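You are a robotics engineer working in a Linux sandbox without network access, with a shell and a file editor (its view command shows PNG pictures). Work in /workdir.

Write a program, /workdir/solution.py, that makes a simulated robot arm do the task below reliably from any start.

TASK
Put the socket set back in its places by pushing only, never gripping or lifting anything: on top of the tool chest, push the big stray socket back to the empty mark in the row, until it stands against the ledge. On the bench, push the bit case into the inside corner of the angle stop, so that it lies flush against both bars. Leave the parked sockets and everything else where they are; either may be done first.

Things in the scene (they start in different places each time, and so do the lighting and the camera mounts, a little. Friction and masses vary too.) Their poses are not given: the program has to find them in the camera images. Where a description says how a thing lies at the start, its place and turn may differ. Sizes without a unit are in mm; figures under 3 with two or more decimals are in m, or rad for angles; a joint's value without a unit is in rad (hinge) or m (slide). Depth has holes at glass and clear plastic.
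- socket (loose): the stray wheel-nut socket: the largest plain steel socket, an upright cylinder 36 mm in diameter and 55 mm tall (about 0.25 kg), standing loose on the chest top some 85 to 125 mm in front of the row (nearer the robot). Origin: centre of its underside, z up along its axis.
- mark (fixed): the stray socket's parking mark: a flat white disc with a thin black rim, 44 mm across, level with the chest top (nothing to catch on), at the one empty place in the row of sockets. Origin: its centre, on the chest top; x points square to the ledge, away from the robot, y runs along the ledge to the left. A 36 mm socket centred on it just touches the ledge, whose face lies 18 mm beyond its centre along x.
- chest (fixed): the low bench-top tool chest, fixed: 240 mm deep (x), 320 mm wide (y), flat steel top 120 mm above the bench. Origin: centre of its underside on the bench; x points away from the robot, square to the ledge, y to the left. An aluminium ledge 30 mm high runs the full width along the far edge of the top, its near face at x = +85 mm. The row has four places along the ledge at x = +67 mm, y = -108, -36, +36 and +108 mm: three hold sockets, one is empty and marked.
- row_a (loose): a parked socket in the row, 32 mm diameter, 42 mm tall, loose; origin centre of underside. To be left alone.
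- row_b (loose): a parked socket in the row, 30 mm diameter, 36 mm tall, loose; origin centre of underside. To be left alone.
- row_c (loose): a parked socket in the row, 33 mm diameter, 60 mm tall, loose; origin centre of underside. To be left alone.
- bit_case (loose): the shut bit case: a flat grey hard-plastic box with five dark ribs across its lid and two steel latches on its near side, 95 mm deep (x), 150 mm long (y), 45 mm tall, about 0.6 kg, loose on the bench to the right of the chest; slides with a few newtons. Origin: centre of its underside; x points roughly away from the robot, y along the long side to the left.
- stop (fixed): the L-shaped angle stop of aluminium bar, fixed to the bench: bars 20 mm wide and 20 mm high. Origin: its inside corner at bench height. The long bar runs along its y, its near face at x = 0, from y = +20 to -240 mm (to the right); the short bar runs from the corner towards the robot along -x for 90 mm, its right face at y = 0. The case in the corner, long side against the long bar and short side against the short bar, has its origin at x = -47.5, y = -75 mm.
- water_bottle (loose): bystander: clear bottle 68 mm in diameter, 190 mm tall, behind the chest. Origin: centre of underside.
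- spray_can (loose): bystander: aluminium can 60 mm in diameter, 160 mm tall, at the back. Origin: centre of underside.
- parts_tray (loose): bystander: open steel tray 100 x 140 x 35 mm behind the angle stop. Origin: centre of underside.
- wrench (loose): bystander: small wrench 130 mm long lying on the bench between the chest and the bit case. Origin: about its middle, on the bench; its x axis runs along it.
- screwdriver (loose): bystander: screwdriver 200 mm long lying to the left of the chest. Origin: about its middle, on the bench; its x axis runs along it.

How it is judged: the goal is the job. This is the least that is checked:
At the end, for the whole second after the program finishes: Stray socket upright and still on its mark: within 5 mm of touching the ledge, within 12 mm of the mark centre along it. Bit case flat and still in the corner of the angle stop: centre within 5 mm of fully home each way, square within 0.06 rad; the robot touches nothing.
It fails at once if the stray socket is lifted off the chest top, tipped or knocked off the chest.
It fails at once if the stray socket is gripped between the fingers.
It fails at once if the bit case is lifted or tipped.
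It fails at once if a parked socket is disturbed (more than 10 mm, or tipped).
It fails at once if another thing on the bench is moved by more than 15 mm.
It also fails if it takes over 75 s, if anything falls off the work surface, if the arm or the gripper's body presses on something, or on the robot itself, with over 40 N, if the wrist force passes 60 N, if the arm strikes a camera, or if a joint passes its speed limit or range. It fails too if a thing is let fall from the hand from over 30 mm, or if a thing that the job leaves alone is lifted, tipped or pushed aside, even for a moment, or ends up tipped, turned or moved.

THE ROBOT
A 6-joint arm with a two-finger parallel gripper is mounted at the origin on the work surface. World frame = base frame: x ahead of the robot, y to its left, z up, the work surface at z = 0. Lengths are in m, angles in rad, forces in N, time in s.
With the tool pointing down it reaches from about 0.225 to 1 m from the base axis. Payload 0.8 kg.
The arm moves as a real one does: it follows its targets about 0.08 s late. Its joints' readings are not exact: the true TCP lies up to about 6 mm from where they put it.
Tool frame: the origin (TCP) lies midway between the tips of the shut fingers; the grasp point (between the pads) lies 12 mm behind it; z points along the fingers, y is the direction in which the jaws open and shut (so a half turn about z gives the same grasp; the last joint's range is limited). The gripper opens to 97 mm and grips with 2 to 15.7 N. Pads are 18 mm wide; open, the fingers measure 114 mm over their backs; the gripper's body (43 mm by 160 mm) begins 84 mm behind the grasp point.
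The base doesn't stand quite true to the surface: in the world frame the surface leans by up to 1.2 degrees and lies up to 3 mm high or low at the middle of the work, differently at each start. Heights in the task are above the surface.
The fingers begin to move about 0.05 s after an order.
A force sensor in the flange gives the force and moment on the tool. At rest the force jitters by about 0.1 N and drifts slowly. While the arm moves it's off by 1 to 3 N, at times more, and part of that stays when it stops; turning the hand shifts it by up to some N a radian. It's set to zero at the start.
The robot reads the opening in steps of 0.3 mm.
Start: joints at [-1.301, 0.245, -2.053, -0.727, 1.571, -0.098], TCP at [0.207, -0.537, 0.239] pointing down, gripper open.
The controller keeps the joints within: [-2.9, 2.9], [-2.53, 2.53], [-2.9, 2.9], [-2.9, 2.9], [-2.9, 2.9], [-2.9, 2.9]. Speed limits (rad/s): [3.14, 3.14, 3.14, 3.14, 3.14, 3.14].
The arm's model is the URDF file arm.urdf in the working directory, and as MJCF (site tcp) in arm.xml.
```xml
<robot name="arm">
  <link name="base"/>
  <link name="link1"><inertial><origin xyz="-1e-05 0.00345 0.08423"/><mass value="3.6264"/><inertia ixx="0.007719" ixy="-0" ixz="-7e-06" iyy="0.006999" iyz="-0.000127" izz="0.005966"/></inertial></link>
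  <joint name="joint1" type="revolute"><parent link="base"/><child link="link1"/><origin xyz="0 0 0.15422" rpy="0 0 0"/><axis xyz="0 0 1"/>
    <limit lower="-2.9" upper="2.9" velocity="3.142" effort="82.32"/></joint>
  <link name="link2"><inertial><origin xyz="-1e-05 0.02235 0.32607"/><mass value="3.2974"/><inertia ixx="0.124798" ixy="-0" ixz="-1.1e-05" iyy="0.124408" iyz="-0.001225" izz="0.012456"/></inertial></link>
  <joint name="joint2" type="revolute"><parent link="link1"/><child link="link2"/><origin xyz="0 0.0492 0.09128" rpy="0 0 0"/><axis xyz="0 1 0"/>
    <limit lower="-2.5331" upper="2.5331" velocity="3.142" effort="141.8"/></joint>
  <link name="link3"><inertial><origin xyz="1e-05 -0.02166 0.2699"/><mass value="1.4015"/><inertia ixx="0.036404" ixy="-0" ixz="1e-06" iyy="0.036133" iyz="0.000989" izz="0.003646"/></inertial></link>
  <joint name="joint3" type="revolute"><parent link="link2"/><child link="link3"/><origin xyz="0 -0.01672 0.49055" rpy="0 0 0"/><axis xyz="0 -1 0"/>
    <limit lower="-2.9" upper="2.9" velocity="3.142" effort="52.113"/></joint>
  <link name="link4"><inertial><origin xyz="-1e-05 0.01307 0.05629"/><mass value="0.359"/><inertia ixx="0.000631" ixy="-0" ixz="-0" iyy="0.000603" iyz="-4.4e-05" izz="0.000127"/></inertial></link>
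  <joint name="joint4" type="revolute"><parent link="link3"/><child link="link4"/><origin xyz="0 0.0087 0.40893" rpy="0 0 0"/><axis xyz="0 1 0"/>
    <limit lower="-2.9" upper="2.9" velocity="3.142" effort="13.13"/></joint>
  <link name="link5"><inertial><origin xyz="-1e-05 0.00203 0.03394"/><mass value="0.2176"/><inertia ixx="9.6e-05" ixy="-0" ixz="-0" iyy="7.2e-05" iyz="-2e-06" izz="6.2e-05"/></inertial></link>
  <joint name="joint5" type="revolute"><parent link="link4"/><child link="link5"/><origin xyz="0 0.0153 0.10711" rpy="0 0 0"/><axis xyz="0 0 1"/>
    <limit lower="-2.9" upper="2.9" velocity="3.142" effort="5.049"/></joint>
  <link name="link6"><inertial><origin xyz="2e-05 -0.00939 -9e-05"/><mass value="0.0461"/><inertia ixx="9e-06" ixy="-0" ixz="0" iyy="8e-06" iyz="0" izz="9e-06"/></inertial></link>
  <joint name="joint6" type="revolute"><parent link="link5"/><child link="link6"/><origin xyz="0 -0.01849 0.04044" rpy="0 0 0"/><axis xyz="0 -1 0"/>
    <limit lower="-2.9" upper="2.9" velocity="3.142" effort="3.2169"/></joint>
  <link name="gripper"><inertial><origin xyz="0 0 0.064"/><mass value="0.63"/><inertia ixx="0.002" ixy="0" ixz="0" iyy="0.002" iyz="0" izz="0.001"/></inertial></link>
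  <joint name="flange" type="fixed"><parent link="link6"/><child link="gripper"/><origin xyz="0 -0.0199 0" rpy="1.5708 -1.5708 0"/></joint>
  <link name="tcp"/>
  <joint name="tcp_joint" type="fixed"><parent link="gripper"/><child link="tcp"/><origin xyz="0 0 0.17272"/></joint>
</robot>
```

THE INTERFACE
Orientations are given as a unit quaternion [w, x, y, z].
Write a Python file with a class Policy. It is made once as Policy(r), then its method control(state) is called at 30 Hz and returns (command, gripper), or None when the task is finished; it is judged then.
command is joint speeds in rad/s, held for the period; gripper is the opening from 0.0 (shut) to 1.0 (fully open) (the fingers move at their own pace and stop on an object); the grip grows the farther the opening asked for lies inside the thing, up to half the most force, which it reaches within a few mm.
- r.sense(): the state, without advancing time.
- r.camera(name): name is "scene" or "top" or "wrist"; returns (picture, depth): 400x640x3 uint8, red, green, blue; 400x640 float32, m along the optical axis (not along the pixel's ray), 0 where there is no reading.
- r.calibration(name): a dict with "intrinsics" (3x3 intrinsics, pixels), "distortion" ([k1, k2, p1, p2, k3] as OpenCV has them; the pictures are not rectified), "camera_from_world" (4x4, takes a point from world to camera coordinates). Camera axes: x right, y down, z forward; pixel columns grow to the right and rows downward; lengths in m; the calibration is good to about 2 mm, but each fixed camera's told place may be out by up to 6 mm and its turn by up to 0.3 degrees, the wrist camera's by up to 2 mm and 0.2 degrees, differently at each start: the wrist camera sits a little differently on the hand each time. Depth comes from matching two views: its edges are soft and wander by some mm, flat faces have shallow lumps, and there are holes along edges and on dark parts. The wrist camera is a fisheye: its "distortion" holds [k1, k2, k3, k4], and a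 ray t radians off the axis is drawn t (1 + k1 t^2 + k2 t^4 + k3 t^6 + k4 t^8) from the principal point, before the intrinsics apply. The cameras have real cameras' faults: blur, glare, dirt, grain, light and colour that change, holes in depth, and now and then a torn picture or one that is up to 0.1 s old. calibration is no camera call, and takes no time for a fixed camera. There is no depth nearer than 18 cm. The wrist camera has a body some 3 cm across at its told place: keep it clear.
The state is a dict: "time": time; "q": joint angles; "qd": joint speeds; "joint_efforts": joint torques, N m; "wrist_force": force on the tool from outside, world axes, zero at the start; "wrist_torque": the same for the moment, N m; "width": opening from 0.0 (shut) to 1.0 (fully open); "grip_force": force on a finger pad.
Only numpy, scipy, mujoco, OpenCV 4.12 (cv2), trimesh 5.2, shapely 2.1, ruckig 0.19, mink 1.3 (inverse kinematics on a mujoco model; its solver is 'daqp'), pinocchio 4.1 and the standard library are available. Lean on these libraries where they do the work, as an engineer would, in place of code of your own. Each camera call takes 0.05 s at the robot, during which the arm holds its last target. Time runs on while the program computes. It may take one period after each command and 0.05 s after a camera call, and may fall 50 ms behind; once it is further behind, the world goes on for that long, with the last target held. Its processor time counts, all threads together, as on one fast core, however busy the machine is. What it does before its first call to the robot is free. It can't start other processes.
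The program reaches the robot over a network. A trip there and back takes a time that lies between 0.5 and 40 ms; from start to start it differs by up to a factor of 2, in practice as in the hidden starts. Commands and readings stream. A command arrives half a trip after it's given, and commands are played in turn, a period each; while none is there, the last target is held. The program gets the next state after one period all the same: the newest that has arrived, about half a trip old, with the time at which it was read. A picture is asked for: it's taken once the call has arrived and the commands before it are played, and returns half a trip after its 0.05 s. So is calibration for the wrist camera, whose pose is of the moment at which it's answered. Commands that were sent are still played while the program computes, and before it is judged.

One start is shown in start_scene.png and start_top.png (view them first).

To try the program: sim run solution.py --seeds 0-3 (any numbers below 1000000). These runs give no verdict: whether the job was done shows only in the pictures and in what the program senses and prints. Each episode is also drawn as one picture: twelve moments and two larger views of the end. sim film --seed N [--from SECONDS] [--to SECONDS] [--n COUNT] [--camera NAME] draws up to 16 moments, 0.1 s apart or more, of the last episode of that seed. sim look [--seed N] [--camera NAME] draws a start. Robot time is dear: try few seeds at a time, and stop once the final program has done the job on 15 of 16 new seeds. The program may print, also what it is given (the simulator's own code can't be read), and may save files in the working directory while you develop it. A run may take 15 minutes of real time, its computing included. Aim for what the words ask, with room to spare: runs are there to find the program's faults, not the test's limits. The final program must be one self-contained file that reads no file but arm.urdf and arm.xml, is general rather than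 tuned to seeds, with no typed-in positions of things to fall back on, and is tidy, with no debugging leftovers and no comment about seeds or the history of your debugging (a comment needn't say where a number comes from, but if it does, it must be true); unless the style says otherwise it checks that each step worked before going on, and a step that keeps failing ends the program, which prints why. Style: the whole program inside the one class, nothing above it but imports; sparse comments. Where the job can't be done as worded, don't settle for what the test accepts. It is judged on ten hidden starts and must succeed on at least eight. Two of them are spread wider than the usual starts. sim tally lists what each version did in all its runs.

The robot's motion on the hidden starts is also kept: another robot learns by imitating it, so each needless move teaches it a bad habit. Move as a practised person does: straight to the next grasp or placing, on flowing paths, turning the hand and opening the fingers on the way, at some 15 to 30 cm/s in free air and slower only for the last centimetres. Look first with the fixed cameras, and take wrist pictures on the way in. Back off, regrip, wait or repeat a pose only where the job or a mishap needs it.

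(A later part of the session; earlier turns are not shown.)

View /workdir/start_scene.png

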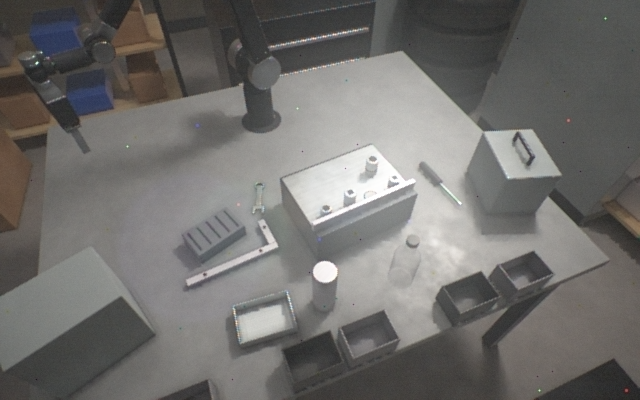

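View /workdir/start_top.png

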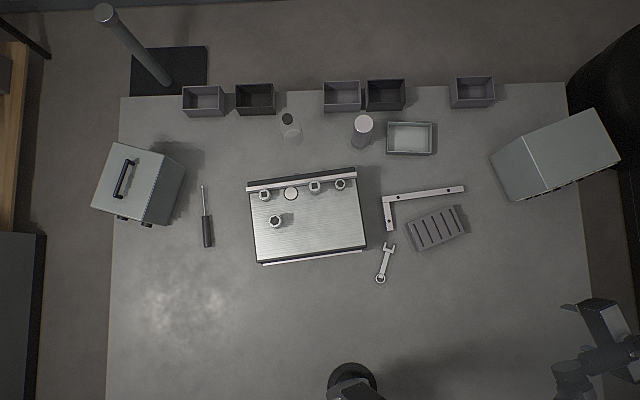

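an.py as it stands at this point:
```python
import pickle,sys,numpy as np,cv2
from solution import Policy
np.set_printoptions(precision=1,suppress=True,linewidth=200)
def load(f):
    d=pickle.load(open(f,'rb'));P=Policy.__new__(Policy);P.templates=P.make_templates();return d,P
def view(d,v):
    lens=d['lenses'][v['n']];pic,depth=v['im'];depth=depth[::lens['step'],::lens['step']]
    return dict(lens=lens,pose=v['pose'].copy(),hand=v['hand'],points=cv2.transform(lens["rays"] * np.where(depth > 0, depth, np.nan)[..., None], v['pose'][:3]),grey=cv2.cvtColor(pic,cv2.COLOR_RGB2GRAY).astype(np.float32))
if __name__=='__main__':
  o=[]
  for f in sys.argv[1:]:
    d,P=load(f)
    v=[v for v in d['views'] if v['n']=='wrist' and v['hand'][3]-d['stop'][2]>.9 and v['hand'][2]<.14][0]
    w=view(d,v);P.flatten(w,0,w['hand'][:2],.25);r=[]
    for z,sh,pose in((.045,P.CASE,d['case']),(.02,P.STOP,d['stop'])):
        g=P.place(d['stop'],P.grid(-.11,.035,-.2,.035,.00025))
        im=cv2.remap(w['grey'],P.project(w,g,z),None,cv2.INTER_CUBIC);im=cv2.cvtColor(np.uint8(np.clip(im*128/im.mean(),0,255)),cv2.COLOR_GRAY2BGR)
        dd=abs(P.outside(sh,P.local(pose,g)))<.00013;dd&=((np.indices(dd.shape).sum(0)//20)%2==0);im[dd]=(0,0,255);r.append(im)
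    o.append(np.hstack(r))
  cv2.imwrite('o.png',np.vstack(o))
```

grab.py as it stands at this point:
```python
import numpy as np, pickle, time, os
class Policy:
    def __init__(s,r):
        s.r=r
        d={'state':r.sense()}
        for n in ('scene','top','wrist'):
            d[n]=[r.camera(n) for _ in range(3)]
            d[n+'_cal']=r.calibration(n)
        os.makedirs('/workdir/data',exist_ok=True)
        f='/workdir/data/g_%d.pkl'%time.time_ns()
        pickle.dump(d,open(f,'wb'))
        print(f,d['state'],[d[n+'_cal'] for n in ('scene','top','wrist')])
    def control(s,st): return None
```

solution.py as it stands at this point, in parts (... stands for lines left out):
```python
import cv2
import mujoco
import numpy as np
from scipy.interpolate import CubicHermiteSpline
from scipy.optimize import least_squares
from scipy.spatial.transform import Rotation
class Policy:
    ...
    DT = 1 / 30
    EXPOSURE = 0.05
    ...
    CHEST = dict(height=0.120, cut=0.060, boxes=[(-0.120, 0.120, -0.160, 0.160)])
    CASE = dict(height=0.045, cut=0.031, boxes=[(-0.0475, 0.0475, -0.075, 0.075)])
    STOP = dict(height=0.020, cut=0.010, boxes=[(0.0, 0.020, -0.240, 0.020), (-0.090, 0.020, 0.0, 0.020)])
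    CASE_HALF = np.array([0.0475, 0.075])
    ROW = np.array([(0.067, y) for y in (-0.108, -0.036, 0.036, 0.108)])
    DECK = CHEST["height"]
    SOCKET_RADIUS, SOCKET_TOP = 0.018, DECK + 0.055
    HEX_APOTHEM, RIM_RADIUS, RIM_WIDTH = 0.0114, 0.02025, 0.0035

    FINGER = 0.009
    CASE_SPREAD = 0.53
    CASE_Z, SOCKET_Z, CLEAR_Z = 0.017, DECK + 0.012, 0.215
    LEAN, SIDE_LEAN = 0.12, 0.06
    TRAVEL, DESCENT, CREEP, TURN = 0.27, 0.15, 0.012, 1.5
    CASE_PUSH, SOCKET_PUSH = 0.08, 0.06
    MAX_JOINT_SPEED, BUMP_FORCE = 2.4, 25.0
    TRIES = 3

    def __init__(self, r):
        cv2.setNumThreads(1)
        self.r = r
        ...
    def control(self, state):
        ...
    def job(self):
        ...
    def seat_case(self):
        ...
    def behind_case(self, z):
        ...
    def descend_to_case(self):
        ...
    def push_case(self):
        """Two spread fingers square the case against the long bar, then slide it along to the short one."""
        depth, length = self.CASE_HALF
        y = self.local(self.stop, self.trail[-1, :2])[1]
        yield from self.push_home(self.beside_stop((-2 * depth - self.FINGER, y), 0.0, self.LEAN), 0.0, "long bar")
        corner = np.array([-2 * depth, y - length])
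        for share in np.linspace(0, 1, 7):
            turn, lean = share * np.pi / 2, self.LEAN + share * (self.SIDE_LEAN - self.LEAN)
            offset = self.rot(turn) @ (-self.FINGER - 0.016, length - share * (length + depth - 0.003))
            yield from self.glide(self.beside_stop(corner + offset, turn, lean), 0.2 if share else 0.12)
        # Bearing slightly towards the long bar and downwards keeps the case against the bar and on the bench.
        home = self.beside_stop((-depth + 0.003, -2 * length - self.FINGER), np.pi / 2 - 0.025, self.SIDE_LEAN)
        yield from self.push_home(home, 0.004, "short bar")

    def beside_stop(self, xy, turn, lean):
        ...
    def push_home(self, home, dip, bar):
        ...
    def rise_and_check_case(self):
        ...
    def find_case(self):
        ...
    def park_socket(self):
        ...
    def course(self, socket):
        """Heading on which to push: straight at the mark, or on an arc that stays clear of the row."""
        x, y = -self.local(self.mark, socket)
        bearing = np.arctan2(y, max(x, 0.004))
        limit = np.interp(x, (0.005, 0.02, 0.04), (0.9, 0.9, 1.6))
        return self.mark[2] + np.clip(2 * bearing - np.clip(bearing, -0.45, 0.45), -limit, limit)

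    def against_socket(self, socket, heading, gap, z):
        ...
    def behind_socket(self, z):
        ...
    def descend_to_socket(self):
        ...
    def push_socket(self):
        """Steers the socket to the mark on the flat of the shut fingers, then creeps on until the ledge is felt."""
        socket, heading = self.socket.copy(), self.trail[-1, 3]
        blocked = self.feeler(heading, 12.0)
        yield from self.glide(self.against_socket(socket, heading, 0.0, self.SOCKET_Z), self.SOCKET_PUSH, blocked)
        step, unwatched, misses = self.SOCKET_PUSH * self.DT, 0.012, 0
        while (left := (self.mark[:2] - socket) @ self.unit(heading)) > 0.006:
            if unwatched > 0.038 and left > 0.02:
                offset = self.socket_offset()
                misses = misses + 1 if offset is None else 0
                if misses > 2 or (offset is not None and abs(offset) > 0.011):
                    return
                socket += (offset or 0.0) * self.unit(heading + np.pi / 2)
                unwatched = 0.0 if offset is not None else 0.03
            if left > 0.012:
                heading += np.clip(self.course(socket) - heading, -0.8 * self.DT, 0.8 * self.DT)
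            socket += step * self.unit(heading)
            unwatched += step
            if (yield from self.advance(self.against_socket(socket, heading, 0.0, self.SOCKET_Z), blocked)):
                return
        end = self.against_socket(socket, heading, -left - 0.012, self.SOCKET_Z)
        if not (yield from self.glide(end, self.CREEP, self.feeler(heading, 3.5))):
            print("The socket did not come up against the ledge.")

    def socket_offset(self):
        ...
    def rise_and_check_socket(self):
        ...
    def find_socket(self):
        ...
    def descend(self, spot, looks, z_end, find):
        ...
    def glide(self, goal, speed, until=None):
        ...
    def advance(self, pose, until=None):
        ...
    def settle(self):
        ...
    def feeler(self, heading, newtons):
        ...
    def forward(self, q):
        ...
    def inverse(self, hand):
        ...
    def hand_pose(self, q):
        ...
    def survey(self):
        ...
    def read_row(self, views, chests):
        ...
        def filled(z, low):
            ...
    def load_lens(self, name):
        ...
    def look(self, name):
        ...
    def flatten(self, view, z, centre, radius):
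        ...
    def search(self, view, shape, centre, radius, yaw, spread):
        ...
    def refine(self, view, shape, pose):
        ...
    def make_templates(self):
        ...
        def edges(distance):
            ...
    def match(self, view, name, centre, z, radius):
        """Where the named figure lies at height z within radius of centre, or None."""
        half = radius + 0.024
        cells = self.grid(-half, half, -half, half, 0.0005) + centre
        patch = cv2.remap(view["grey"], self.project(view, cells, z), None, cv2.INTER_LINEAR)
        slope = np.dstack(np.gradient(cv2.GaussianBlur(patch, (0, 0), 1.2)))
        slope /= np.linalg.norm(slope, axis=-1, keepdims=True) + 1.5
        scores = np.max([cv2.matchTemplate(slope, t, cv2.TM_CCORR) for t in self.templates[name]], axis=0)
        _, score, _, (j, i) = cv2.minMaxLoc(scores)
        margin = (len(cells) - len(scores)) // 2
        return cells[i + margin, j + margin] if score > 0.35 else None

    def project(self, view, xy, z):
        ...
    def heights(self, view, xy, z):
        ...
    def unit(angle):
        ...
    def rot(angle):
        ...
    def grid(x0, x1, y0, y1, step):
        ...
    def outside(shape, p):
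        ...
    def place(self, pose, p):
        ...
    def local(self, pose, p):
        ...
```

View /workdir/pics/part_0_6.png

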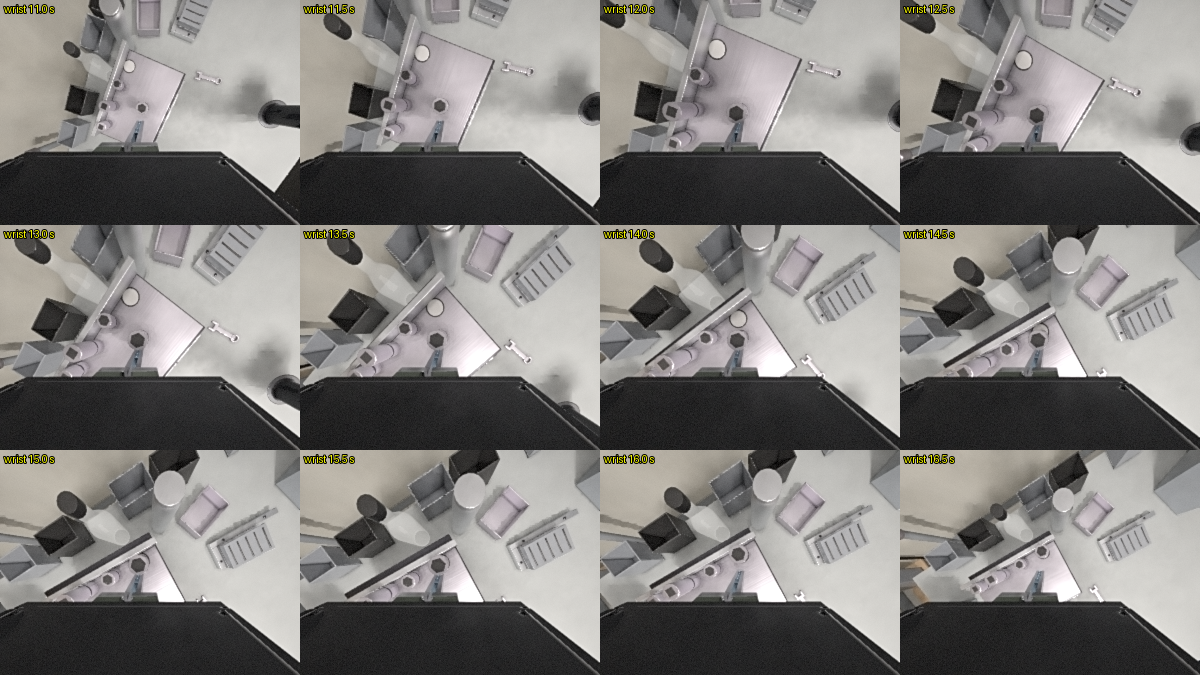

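```bash
cd /workdir; sed -i 's/push_home(home, 0.004,/push_home(home, 0.009,/; s/CLEAR_Z = 0.017,/CLEAR_Z = 0.018,/' solution.py; python - <<'E'
from an import *
import glob,mujoco
d,P=load('data/r_6629950618.pkl');P.mark=np.zeros(3)
print('clearance mm (rows x, cols y)')
for x in(-.02,-.03,-.045,-.06,-.08,-.1,-.15):
    row=[]
    for y in(0,.02,.04,.07,.1,.13,.16,.2):
        c=np.array([x,y]);h=P.course(c);m=9;N=np.array([[0,.072],[0,.144],[0,.216],[0,-.072]])
        m=np.linalg.norm(c-.043*P.unit(h)-N,axis=1).min()-.0165-.013
        while (l:=-c@P.unit(h))>0.001:
            if l>.012:h+=np.clip(P.course(c)-h,-.8/30,.8/30)
            c=c+.002*P.unit(h);m=min(m,np.linalg.norm(c-N,axis=1).min()-.0345,np.linalg.norm(c-.027*P.unit(h)-N,axis=1).min()-.0295)
            if c[0]>0:break
        row.append('%4.0f(%3.0f,%3.0f)'%(m*1e3,*c*1e3))
    print(x,*row)
sc=[];o=cv2.minMaxLoc
def f(x):
    r=o(x);sc.append(r[1]);return r
cv2.minMaxLoc=f
for fn in glob.glob('data/r_*.pkl'):
    d,P=load(fn);V=[v for v in d['views'] if v['n']=='wrist' and v['hand'][2]>.16]
    sc.clear();w=view(d,V[0]);z=.12+V[-1]['lift']
    for p in((0,.0),(0,.07),(0,-.07),(-.07,.1),(-.07,-.1)):P.match(w,'hexagon',P.place(d['chest'],p),z+.055,.02)
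    P.match(view(d,V[-1]),'rim',d['mark'][:2],z,.014)
    print(np.round(np.array(sc)*100),np.array([l[0]['q'] for l in d['log']])[:,5].min().round(2))
E
sh mkdev.sh; cp dev.py fault.py; cat >> fault.py <<'E'
Dev=Policy
class Policy(Dev):
    nc=ns=0
    def push_home(s,home,dip,bar):
        s.nc+=1
        if s.nc==1:
            yield from s.glide(home-np.r_[.009*s.unit(home[3]),0,0,0],.08);yield from s.settle()
        elif s.nc==2:
            home=home.copy();home[:2]-=.012*s.unit(s.stop[2]);yield from Dev.push_home(s,home,dip,bar)
        else: yield from Dev.push_home(s,home,dip,bar)
    def push_socket(s):
        s.ns+=1;m=s.mark.copy()
        if s.ns==1: s.mark[:2]=s.place(m,(0,.013))
        yield from Dev.push_socket(s)
        s.mark=m
E
sim run fault.py --seeds 20-21
```

```text
clearance mm (rows x, cols y)
-0.02   37(  0,  0)   19( -2, -2)    4(  1, 13)  -18(  1, 43)  -33(  1, 73)  -10(  1,103)  -29(  1,133)   -9(  1,173)
-0.03   37(  0,  0)   26( -0, -0)    9( -3, -1)   -6(  0, 23)  -23(  0, 53)  -23(  0, 83)  -16(  0,113)  -25(  0,153)
-0.045   38( -1,  0)   31(  1, -0)   21(  0, -1)   11( -0, -1)   11( -0, -1)   12( -1, -0)   11( -1, -0)   12(  0, -1)
-0.06   37(  0,  0)   34(  1, -0)   28( -0, -0)   22( -1, -0)   20( -0, -1)   20( -0, -1)   21( -1, -0)   21( -1, -0)
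-0.08   37(  0,  0)   35( -0,  0)   30(  0, -0)   27(  0, -1)   25( -1, -0)   24(  0, -1)   25( -0, -1)   25( -0, -0)
-0.1   37(  0,  0)   36(  0, -0)   32(  0, -0)   29( -1,  0)   27( -0, -0)   26( -0, -0)   26(  0, -1)   26(  0, -1)
-0.15   37(  0,  0)   37(  1, -0)   35(  1, -0)   31(  0, -0)   30( -1,  0)   29( -1,  0)   28( -0,  0)   28( -0, -0)
[35. 15. 20. 27. 16. 43.] -2.27
[36. 51. 31. 22. 12. 31.] -2.28
[ 9. 46. 11. 28. 10. 40.] -2.13
[11.  4. 22. 21. 25. 33.] -2.35
[23. 31. 47. 12. 25. 43.] -2.01
[28. 51. 20. 13. 29. 23.] -2.24
[19. 17. 24. 19. 12. 37.] -2.45
[43. 40. 16. 20. 18. 36.] -2.22
[ 9. 44. 16. 27. 10. 40.] -2.13
[30. 29. 47. 12. 26. 42.] -2.02
seed 20: ran (32.97 s, 0.29 s of it while the program computed)
  peaks (forces smoothed over 0.04 s; joint_speed as a share of its limit): {'wrist_N': 10.02, 'joint_speed': 0.53}
  printed:
    /workdir/data/r_1623235934.pkl
    survey 2 stop [ 649.2 -101.2  -97.6] case [-107.7 -126.5] 0.07 mark [658.6 173.5   9.4] sock [-129.3   76.2]
     fc t=2.3 z=130 -4.3 [645.1 -93.7 -96.4] [ 525.9 -208.8  -42.6]
     fc t=2.6 z=90 -4.3 [645.6 -94.2 -97.8] [ 526.2 -208.8  -42.5]
     felt 5.5 t=7.4 [ -54.9 -159.8]
     fc t=8.3 z=103 -5.1 [645.3 -94.2 -97.2] [ 579.7 -163.4 -118.7]
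    Case: 11.2 and 0.2 mm from the bars, -0.021 rad askew.
     fc t=9.7 z=126 -4.5 [644.6 -92.2 -93.6] [ 579.5 -163.  -119.8]
     fc t=10.0 z=85 -4.5 [644.9 -93.7 -94.5] [ 579.8 -163.1 -122.2]
     felt 5.5 t=11.5 [-102.6  -74.2]
     felt 5.5 t=14.0 [ -42.3 -160. ]
     fc t=15.0 z=104 -5.2 [645.5 -94.2 -97.9] [ 591.4 -163.8  -97.1]
    Case: -0.4 and -0.4 mm from the bars, 0.001 rad askew.
     fs t=17.3 z=203 -3.2 [523.1 253.5] [656.6 177.    9.4] [0.84, 0.77]
     fs t=17.6 z=178 -3.3 [523.1 253.5] [656.6 177.    9.4] [0.84, 0.77]
     so t=18.4 [27.7  0.9] [-125.9   60.4] -0.49 0.8
     so t=19.1 [27.9 -1.8] [-88.6  41.7] -0.46 0.78
     so t=19.8 [27.8 -1.8] [-55.   23.7] -0.43 0.78
     felt 3.5 t=21.5 [ 2.3 -0.4]
    Socket: -1.2 mm from the ledge, 10.7 mm along it from the mark.
     fs t=23.4 z=209 -4.2 [656.7 188.2] [656.6 177.    9.4] [0.86, 0.47]
     fs t=23.7 z=182 -4.3 [655.7 187.2] [655.6 177.5   9.4] [0.83, 0.45]
    The socket did not come up against the ledge.
    Socket: -1.8 mm from the ledge, -10.5 mm along it from the mark.
     fs t=28.3 z=211 -4.3 [657. 168.] [655.1 178.5   9.4] [0.84, 0.34]
     fs t=28.6 z=180 -4.3 [657.5 168. ] [655.6 178.5   9.4] [0.84, 0.31]
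    The socket did not come up against the ledge.
    Socket: -2.7 mm from the ledge, 10.6 mm along it from the mark.
    Giving up: the socket will not come onto its mark
seed 21: ran (26.7 s, 0.33 s of it while the program computed)
  peaks (forces smoothed over 0.04 s; joint_speed as a share of its limit): {'wrist_N': 13.08, 'joint_speed': 0.52}
  printed:
    /workdir/data/r_1622995604.pkl
    survey 2 stop [589.6 -85.4 -62.9] case [ -88.4 -133.8] -0.02 mark [588.7 228.  -99.7] sock [-128.6   59. ]
     fc t=2.2 z=130 -6.5 [586.9 -88.6 -71. ] [ 489.  -214.2  -71.3]
     fc t=2.5 z=90 -6.5 [587.  -88.4 -72.3] [ 489.3 -214.8  -73.2]
     felt 5.5 t=7.2 [ -54.3 -160. ]
     fc t=8.2 z=101 -7.3 [586.4 -87.7 -69. ] [ 522.8 -158.5  -87. ]
    Case: 11.1 and 0.0 mm from the bars, -0.018 rad askew.
     fc t=9.5 z=123 -7.0 [586.2 -87.9 -69.3] [ 522.9 -159.9  -93.7]
     fc t=9.8 z=82 -6.9 [586.5 -88.  -68.5] [ 523.2 -159.5  -94.7]
     felt 5.5 t=11.2 [-103.5  -75.1]
     felt 5.5 t=13.8 [ -41.9 -160.2]
     fc t=14.8 z=98 -7.5 [586.4 -87.7 -70.5] [ 534.1 -158.8  -73. ]
    Case: -0.3 and -0.4 mm from the bars, -0.003 rad askew.
     fs t=17.2 z=199 -8.5 [460.2 297. ] [586.7 224.5 -99.7] [0.85, 0.73]
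     fs t=17.5 z=175 -8.6 [460.2 297. ] [586.7 224.5 -99.7] [0.85, 0.73]
     so t=18.3 [27.7  2. ] [-125.5   43.7] -0.34 0.83
     so t=19.0 [27.9 -0.7] [-85.7  31.3] -0.35 0.85
     so t=19.7 [27.9 -0.7] [-50.1  17.6] -0.34 0.86
     felt 3.5 t=21.1 [1.4 0.1]
    Socket: -1.0 mm from the ledge, 12.0 mm along it from the mark.
     fs t=23.1 z=203 -10.4 [587.4 235.8] [586.7 224.  -99.7] [0.88, 0.4]
     fs t=23.4 z=176 -9.6 [587.4 235.8] [586.7 224.  -99.7] [0.88, 0.39]
     felt 3.5 t=24.2 [ 0.1 10.2]
    Socket: -0.4 mm from the ledge, 6.9 mm along it from the mark.
    Done: the case is in the corner and the socket is on its mark.
seed 20 drawn, picture: /workdir/pics/film_24_20.png
seed 21 drawn, picture: /workdir/pics/film_24_21.png
2 run
```

```bash
cd /workdir; python - <<'E'
s=open('solution.py').read()
def rep(a,b):
    global s
    assert s.count(a)==1,a
    s=s.replace(a,b)
rep("np.clip(bearing, -0.45, 0.45)","np.clip(bearing, -0.25, 0.25)")
rep("or on an arc that stays clear of the row.","or on an arc that ends nearly square to the ledge.")
rep("""            if left > 0.012:
                heading += np.clip(self.course(socket) - heading, -0.8 * self.DT, 0.8 * self.DT)
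            socket += step * self.unit(heading)
            unwatched += step
""","""            wanted = self.course(socket) - heading
            pace = self.STEER * self.DT / max(abs(wanted), self.STEER * self.DT)
            step, turn = max(pace, 0.3) * self.SOCKET_PUSH * self.DT, pace * wanted
            heading += turn
            # Turning the fingers round the socket drags it a little to the outside of the bend.
            socket += self.rot(heading) @ (step, -0.005 * turn)
            unwatched += step
""")
rep("step, unwatched, misses = self.SOCKET_PUSH * self.DT, 0.012, 0","unwatched, misses = 0.012, 0")
rep("CASE_PUSH, SOCKET_PUSH = 0.08, 0.06","CASE_PUSH, SOCKET_PUSH, STEER = 0.08, 0.06, 0.9")
rep("""        end = self.against_socket(socket, heading, -left - 0.012, self.SOCKET_Z)
""","""        # Pressed on at a slant, the socket would roll along the ledge and past the mark.
        overrun = np.interp(abs(heading - self.mark[2]), (0.4, 0.7), (0.012, 0.002))
        end = self.against_socket(socket, heading, -left - overrun, self.SOCKET_Z)
""")
rep("score > 0.35","score > 0.5")
open('solution.py','w').write(s)
E
python - <<'E'
from an import *
d,P=load('data/r_6629950618.pkl');P.mark=np.zeros(3)
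for x in(-.02,-.03,-.045,-.08,-.1,-.15):
    row=[]
    for y in(0,.01,.02,.04,.07,.1,.16):
        c=np.array([x,y]);h=P.course(c);N=np.array([[0,.072],[0,.144],[0,.216],[0,-.072]]);n=0
        m=np.linalg.norm(c-.043*P.unit(h)-N,axis=1).min()-.0165-.013
        while (l:=-c@P.unit(h))>0.006:
            w=P.course(c)-h;p=.03/max(abs(w),.03);h+=p*w;n+=1
            c=c+P.rot(h)@(.002*max(p,.3),-.005*p*w);m=min(m,np.linalg.norm(c-N,axis=1).min()-.0345,np.linalg.norm(c-.027*P.unit(h)-N,axis=1).min()-.0295)
        c=c-c[0]/np.cos(h)*P.unit(h)
        row.append('%4.0f(y%3.0f h%5.2f n%3d)'%(m*1e3,c[1]*1e3,h,n))
    print(x,*row)
E
sh mkdev.sh; sed -n '/^Dev=Policy/,$p' fault.py | sed 's/s.nc+=1/s.nc=9/' > tail.txt; cat dev.py tail.txt > fault.py; sim run fault.py --seeds 20-20 | grep -v " fc"; sim run dev.py --seeds 4-6 | grep -vE " fc| fs"
```

```text
-0.02   38(y  0 h 0.00 n  7)   31(y -0 h-0.14 n 19)   19(y -4 h-0.75 n 15)    4(y 15 h-0.90 n 19)  -18(y 45 h-0.90 n 31)  -33(y 75 h-0.90 n 43)  -29(y135 h-0.90 n 66)
-0.03   38(y  0 h 0.00 n 12)   34(y -0 h-0.24 n 13)   26(y -0 h-0.20 n 26)    9(y -3 h-0.36 n 36)   -5(y 21 h-0.90 n 35)  -21(y 51 h-0.90 n 47)  -14(y111 h-0.90 n 70)
-0.045   38(y  0 h 0.00 n 20)   36(y  0 h-0.22 n 21)   34(y -0 h-0.23 n 22)   21(y -0 h-0.22 n 35)   11(y -0 h-0.21 n 54)   11(y -0 h-0.21 n 68)   11(y -0 h-0.21 n 97)
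-0.08   38(y  0 h 0.00 n 37)   37(y  0 h-0.12 n 38)   35(y  0 h-0.24 n 39)   35(y -0 h-0.24 n 43)   34(y -0 h-0.23 n 53)   33(y -0 h-0.23 n 67)   33(y -0 h-0.23 n 98)
-0.1   38(y  0 h 0.00 n 47)   37(y -0 h-0.10 n 48)   36(y -0 h-0.20 n 48)   35(y -0 h-0.24 n 52)   35(y -0 h-0.24 n 60)   34(y -0 h-0.24 n 72)   34(y -0 h-0.23 n102)
-0.15   38(y  0 h 0.00 n 72)   37(y  0 h-0.07 n 73)   37(y  0 h-0.13 n 73)   35(y -0 h-0.25 n 75)   35(y -0 h-0.25 n 81)   35(y -0 h-0.24 n 90)   35(y -0 h-0.24 n114)
seed 20: ran (21.52 s, 0.38 s of it while the program computed)
  peaks (forces smoothed over 0.04 s; joint_speed as a share of its limit): {'wrist_N': 14.1, 'joint_speed': 0.51}
  printed:
    /workdir/data/r_9507840628.pkl
    survey 2 stop [649.  -99.6 -93.7] case [-108.2 -127. ] 0.07 mark [658.2 173.3   2.6] sock [-128.7   74.9]
     felt 5.5 t=4.9 [-103.2 -128.7]
     felt 5.5 t=8.1 [ -43.5 -160.1]
    Case: -0.4 and 0.0 mm from the bars, -0.000 rad askew.
     fs t=11.4 z=204 -3.1 [522.9 253.4] [656.2 176.8   2.6] [0.84, 0.76]
     fs t=11.7 z=179 -3.2 [522.9 253.4] [656.7 176.8   2.6] [0.84, 0.76]
     so t=12.7 [27.4 -1.5] [-124.7   55.9] -0.6 0.81
     so t=13.4 [27.5 -2. ] [-91.5  32.1] -0.47 0.78
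     so t=14.1 [27.6 -1.9] [-55.2  14.8] -0.33 0.78
     felt 3.5 t=15.7 [ 1.9 -0. ]
    Socket: -1.2 mm from the ledge, 10.9 mm along it from the mark.
     fs t=17.7 z=209 -4.0 [656.4 188.3] [655.2 177.3   2.6] [0.84, 0.49]
     fs t=17.9 z=182 -4.0 [656.9 188.3] [655.7 177.3   2.6] [0.84, 0.48]
    The socket did not come up against the ledge.
    Socket: -1.8 mm from the ledge, -0.3 mm along it from the mark.
    Done: the case is in the corner and the socket is on its mark.
seed 20 drawn, picture: /workdir/pics/film_25_20.png
1 run
seed 4: ran (15.42 s, 0.31 s of it while the program computed)
  peaks (forces smoothed over 0.04 s; joint_speed as a share of its limit): {'wrist_N': 12.23, 'joint_speed': 0.65}
  printed:
    /workdir/data/r_3565255344.pkl
    survey 2 stop [572.8 -11.4 -54.9] case [ -96.9 -117.6] 0.03 mark [576.1 130.2 -95.5] sock [-30.7  16.5]
     felt 5.5 t=4.9 [-103.8 -118.1]
     felt 5.5 t=7.8 [ -43.2 -159.5]
    Case: 0.3 and -0.1 mm from the bars, -0.003 rad askew.
     felt 3.5 t=13.0 [ 1.7 -0.1]
    Socket: -1.1 mm from the ledge, -2.4 mm along it from the mark.
    Done: the case is in the corner and the socket is on its mark.
seed 5: ran (15.15 s, 0.31 s of it while the program computed)
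  peaks (forces smoothed over 0.04 s; joint_speed as a share of its limit): {'wrist_N': 12.01, 'joint_speed': 0.51}
  printed:
    /workdir/data/r_3545867985.pkl
    survey 2 stop [ 568.   -94.8 -114. ] case [ -91.1 -139. ] -0.04 mark [627.8 224.1 -54.3] sock [-33.2 -15.1]
     felt 5.5 t=4.4 [-105. -139.]
     felt 5.5 t=7.7 [ -42.8 -160.2]
    Case: 0.2 and -0.2 mm from the bars, -0.003 rad askew.
     felt 3.5 t=12.7 [-0.3  0.4]
    Socket: -0.7 mm from the ledge, 0.7 mm along it from the mark.
    Done: the case is in the corner and the socket is on its mark.
seed 6: ran (17.98 s, 0.36 s of it while the program computed)
  peaks (forces smoothed over 0.04 s; joint_speed as a share of its limit): {'wrist_N': 13.25, 'joint_speed': 0.58}
  printed:
    /workdir/data/r_3565552904.pkl
    survey 2 stop [ 607.9 -176.2  -13.4] case [ -95.  -129.1] 0.19 mark [701.3  81.  -31.7] sock [-98. 108.]
     felt 5.5 t=4.5 [-103.1 -137.5]
     felt 5.5 t=7.8 [ -43.2 -159.8]
    Case: -0.2 and -0.4 mm from the bars, -0.001 rad askew.
     so t=12.4 [26.6  0.6] [-96.1  98.3] -1.33 0.84
     so t=13.1 [27.  0.] [-83.4  61.7] -1.03 0.83
     so t=13.7 [27.  0.] [-60.5  31.7] -0.73 0.85
     felt 3.5 t=15.5 [ 2.9 -0.5]
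    Socket: -1.8 mm from the ledge, -1.5 mm along it from the mark.
    Done: the case is in the corner and the socket is on its mark.
seed 4 drawn, picture: /workdir/pics/film_28_4.png
seed 5 drawn, picture: /workdir/pics/film_28_5.png
seed 6 drawn, picture: /workdir/pics/film_28_6.png
3 run
```

```bash
cd /workdir; time sim look --seed 100 --camera top; for s in $(seq 101 147); do sim look --seed $s --camera top; done > looks.txt; tail -2 looks.txt; ls pics | head -30
```

```text
picture: /workdir/pics/look_1.png
picture: /workdir/pics/look_47.png
picture: /workdir/pics/look_48.png
film_11_0.png
film_12_0.png
film_14_0.png
film_14_1.png
film_18_2.png
film_18_3.png
film_18_4.png
film_18_5.png
film_22_4.png
film_22_5.png
film_22_6.png
film_22_7.png
film_24_20.png
film_24_21.png
film_25_20.png
film_28_4.png
film_28_5.png
film_28_6.png
look_1.png
look_10.png
look_11.png
look_12.png
look_13.png
look_14.png
look_15.png
look_16.png
look_17.png
look_18.png
look_19.png
look_2.png

real	0m1.698s
user	0m0.022s
sys	0m0.017s
```

```bash
cd /workdir; python - <<'E'
import cv2,numpy as np
o=[]
for i in range(48):
    a=cv2.imread(f'pics/look_{i+1}.png');a=cv2.resize(a,(640,400))[115:305,190:560].copy()
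    a=np.uint8(np.clip(a*(110/a.mean()),0,255));cv2.putText(a,str(100+i),(2,185),0,.5,(0,0,255));o.append(a)
o+=[o[0]*0]*2
cv2.imwrite('o.png',np.vstack([np.hstack(o[i:i+5]) for i in range(0,50,5)]))
E
```

View /workdir/o.png

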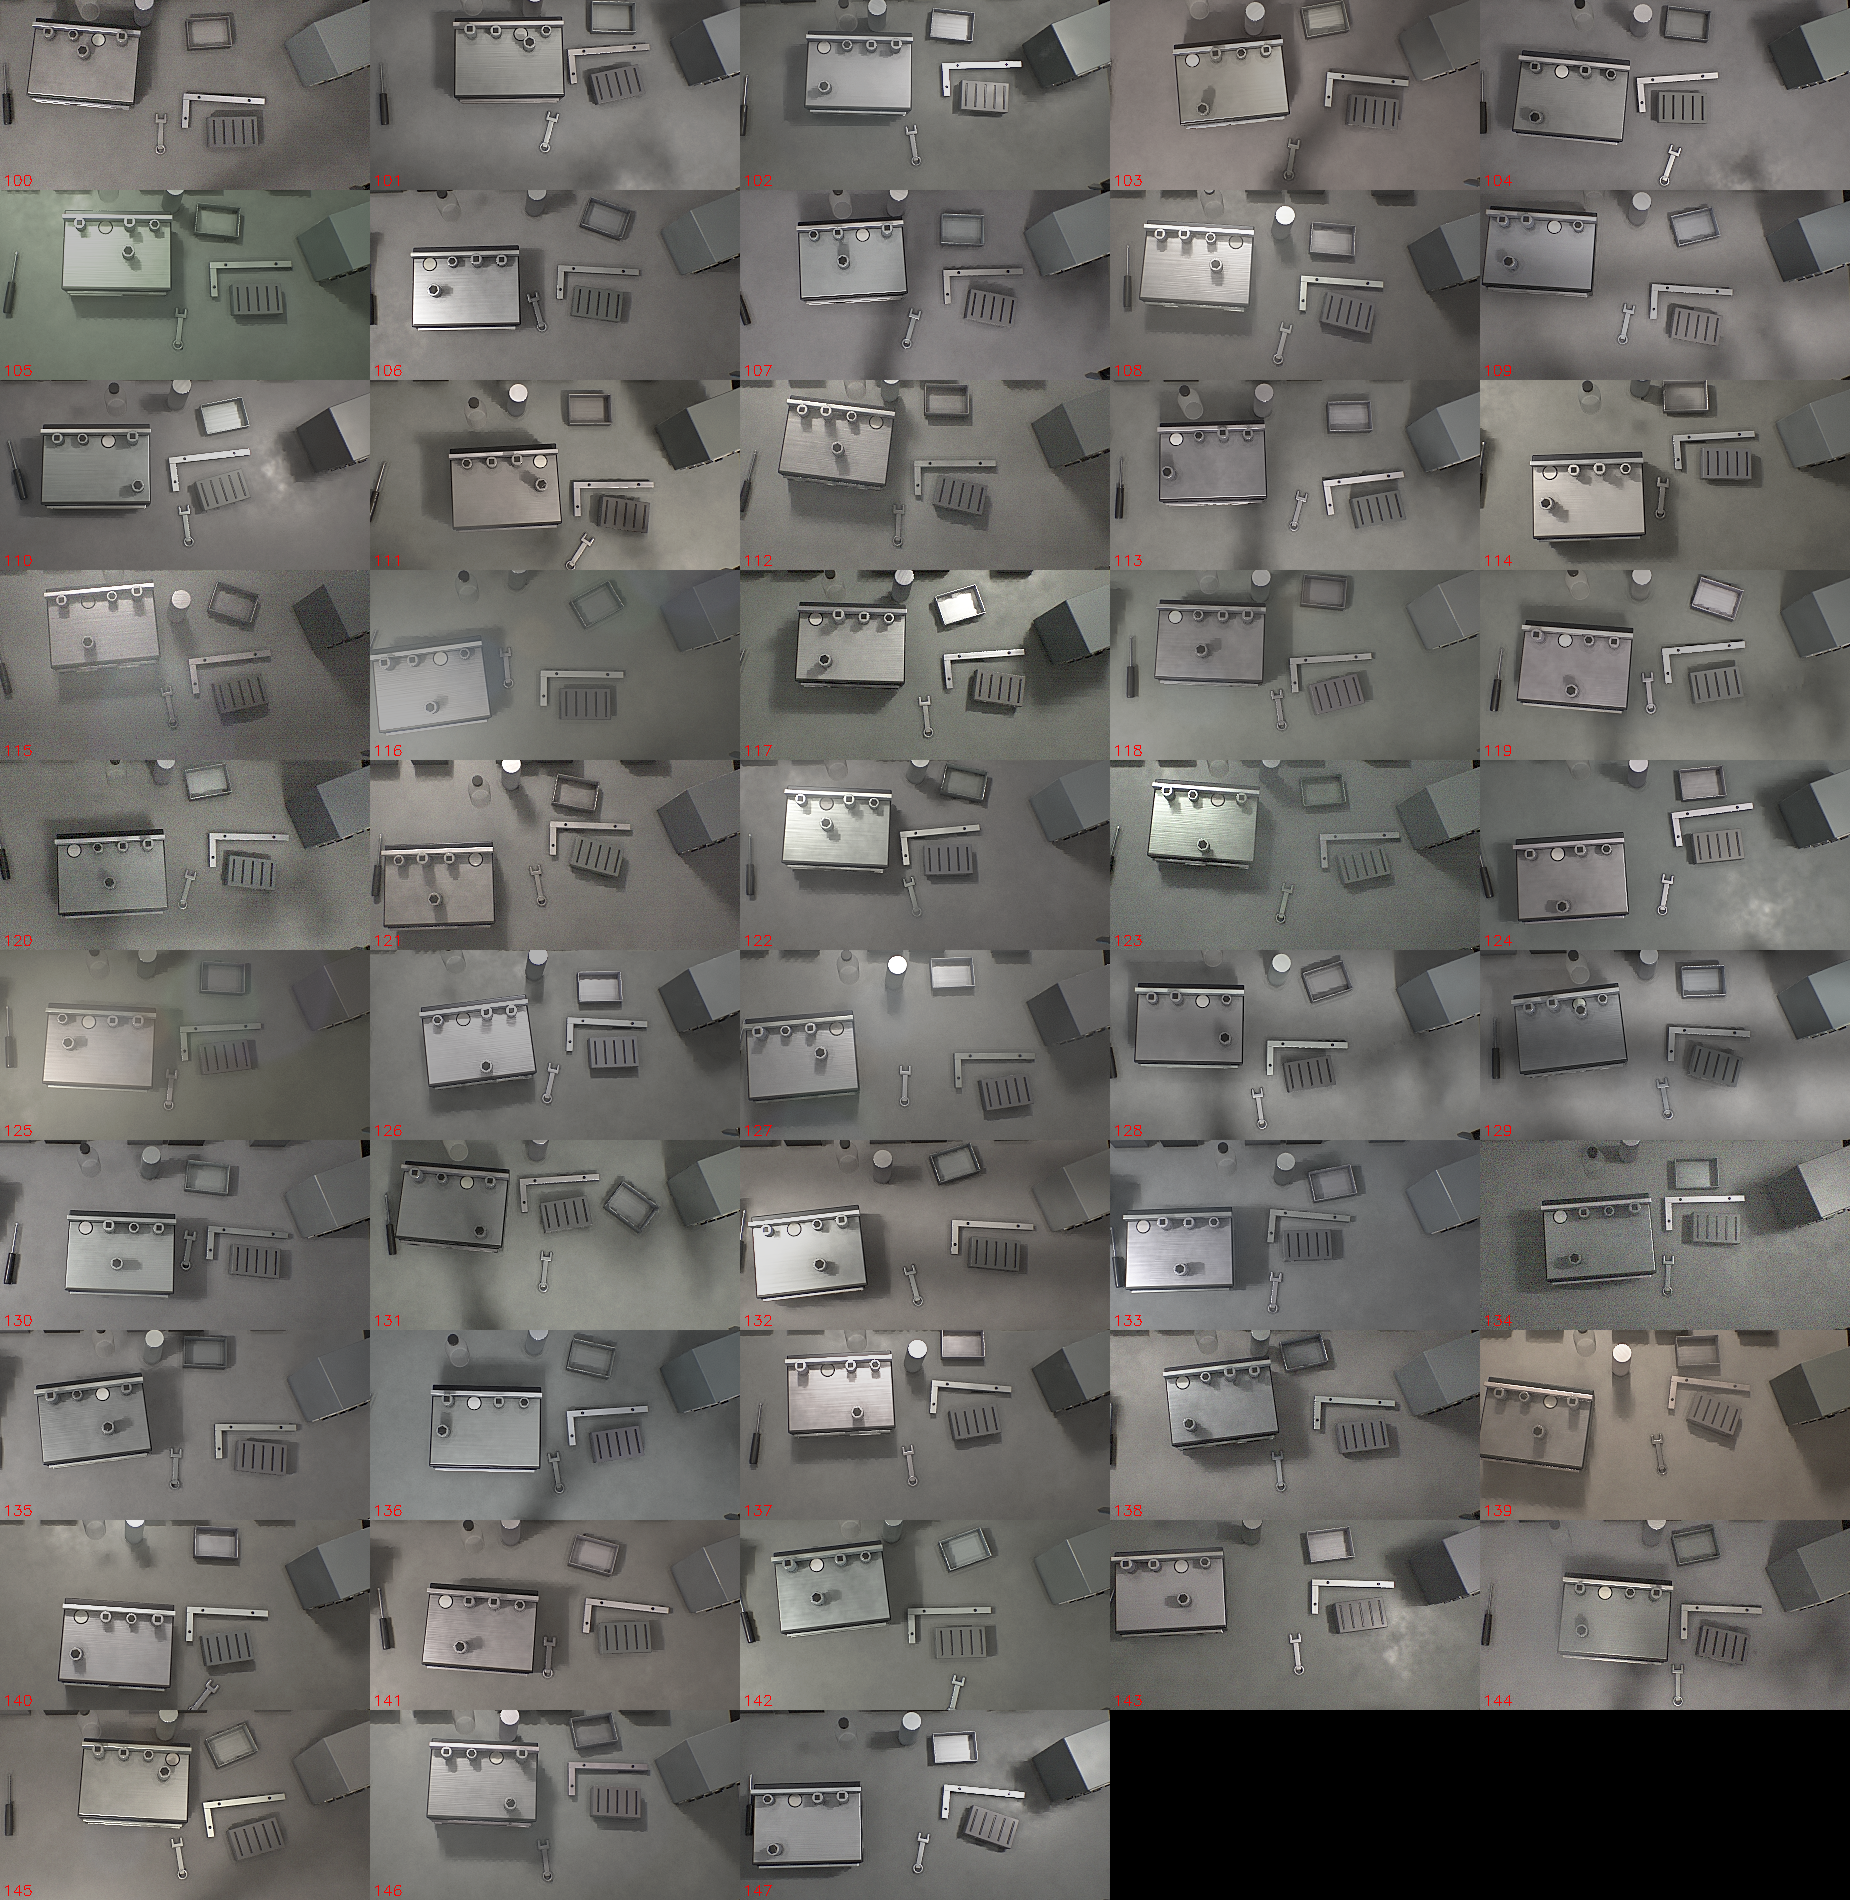

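```bash
cd /workdir; for s in 102 105 117 131 147 129; do sim run grab.py --seeds $s-$s >/dev/null; mv data/g_* data/s$s.pkl; done
cat > clr.py <<'E'
import pickle,numpy as np,cv2,time
from solution import Policy
np.set_printoptions(precision=1,suppress=True,linewidth=200)
class R:
    def __init__(s,d): s.d=d;s.n=0
    def calibration(s,n): return s.d[n+'_cal']
    def sense(s): return s.d['state']
    def camera(s,n): s.n+=1; return s.d[n][(s.n//2)%3]
o=[]
for i in (102,105,117,131,147,129):
    P=Policy(R(pickle.load(open(f'data/s{i}.pkl','rb'))));P.survey();v=P.look('top');P.flatten(v,0,(.5,0),.45)
    st=P.refine(v,P.STOP,P.stop);p=v['points'].reshape(-1,3);p=p[p[:,2]>.012];l=P.local(st,p[:,:2])
    y=P.local(P.stop,P.behind_case(0)[:2])[1];corner=np.array([-.095,y-.075])
    im=np.full((600,600,3),255,np.uint8);px=lambda q:np.int32(np.c_[50-q[:,1]*1300,200-q[:,0]*1300])
    for q,h in zip(px(l),p[:,2]): cv2.circle(im,tuple(map(int,q)),1,(0,0,255) if h>.1 else (150,150,150),-1)
    m=[9,9];right=l[:,1]<y-.085;right&=~(P.outside(P.STOP,l)<.01)&(l[:,0]>-.25)
    for sh in np.linspace(0,1,13):
        t=sh*np.pi/2;c=corner+P.rot(t)@(-.025,.075-sh*.1195);pose=np.r_[c,t]
        for k,(b,z) in enumerate((((-.011,.009,-.035,.035),.012),((-.0215-.012,.0215,-.08,.08),.1))):
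            cv2.polylines(im,[px(P.place(pose,[(b[0],b[2]),(b[1],b[2]),(b[1],b[3]),(b[0],b[3])]))],True,(255,0,0) if k else (0,160,0))
            m[k]=min(m[k],np.sort(P.outside(dict(boxes=[b]),P.local(pose,l[right&(p[:,2]>z)])))[3])
    print(i,P.stop*1e3,round(y*1e3),np.array(m)*1e3,P.local(P.mark,P.socket)*1e3);o.append(im)
cv2.imwrite('o.png',np.vstack([np.hstack(o[:3]),np.hstack(o[3:])]))
E
python clr.py
```

View /workdir/o.png

```text
102 [ 615.6 -213.1    9.5] -101 [-8.  16.5] [-124.8  -13.2]
105 [ 584.8 -198.7   44.7] -114 [12.5 21. ] [-78.8 -71.6]
117 [ 558.  -185.5   65.7] -128 [-9.2 26. ] [-126.  -40.]
131 [679.9  -9.9  75.6] -122 [  4.3 124.4] [-144.4  -61.6]
147 [ 584.2 -193.5 -117.2] -123 [-9.1 35.4] [-137.8   45.3]
129 [ 577.9 -130.5  -77.6] -118 [-9.  80.8] [-29.   -6.5]
```

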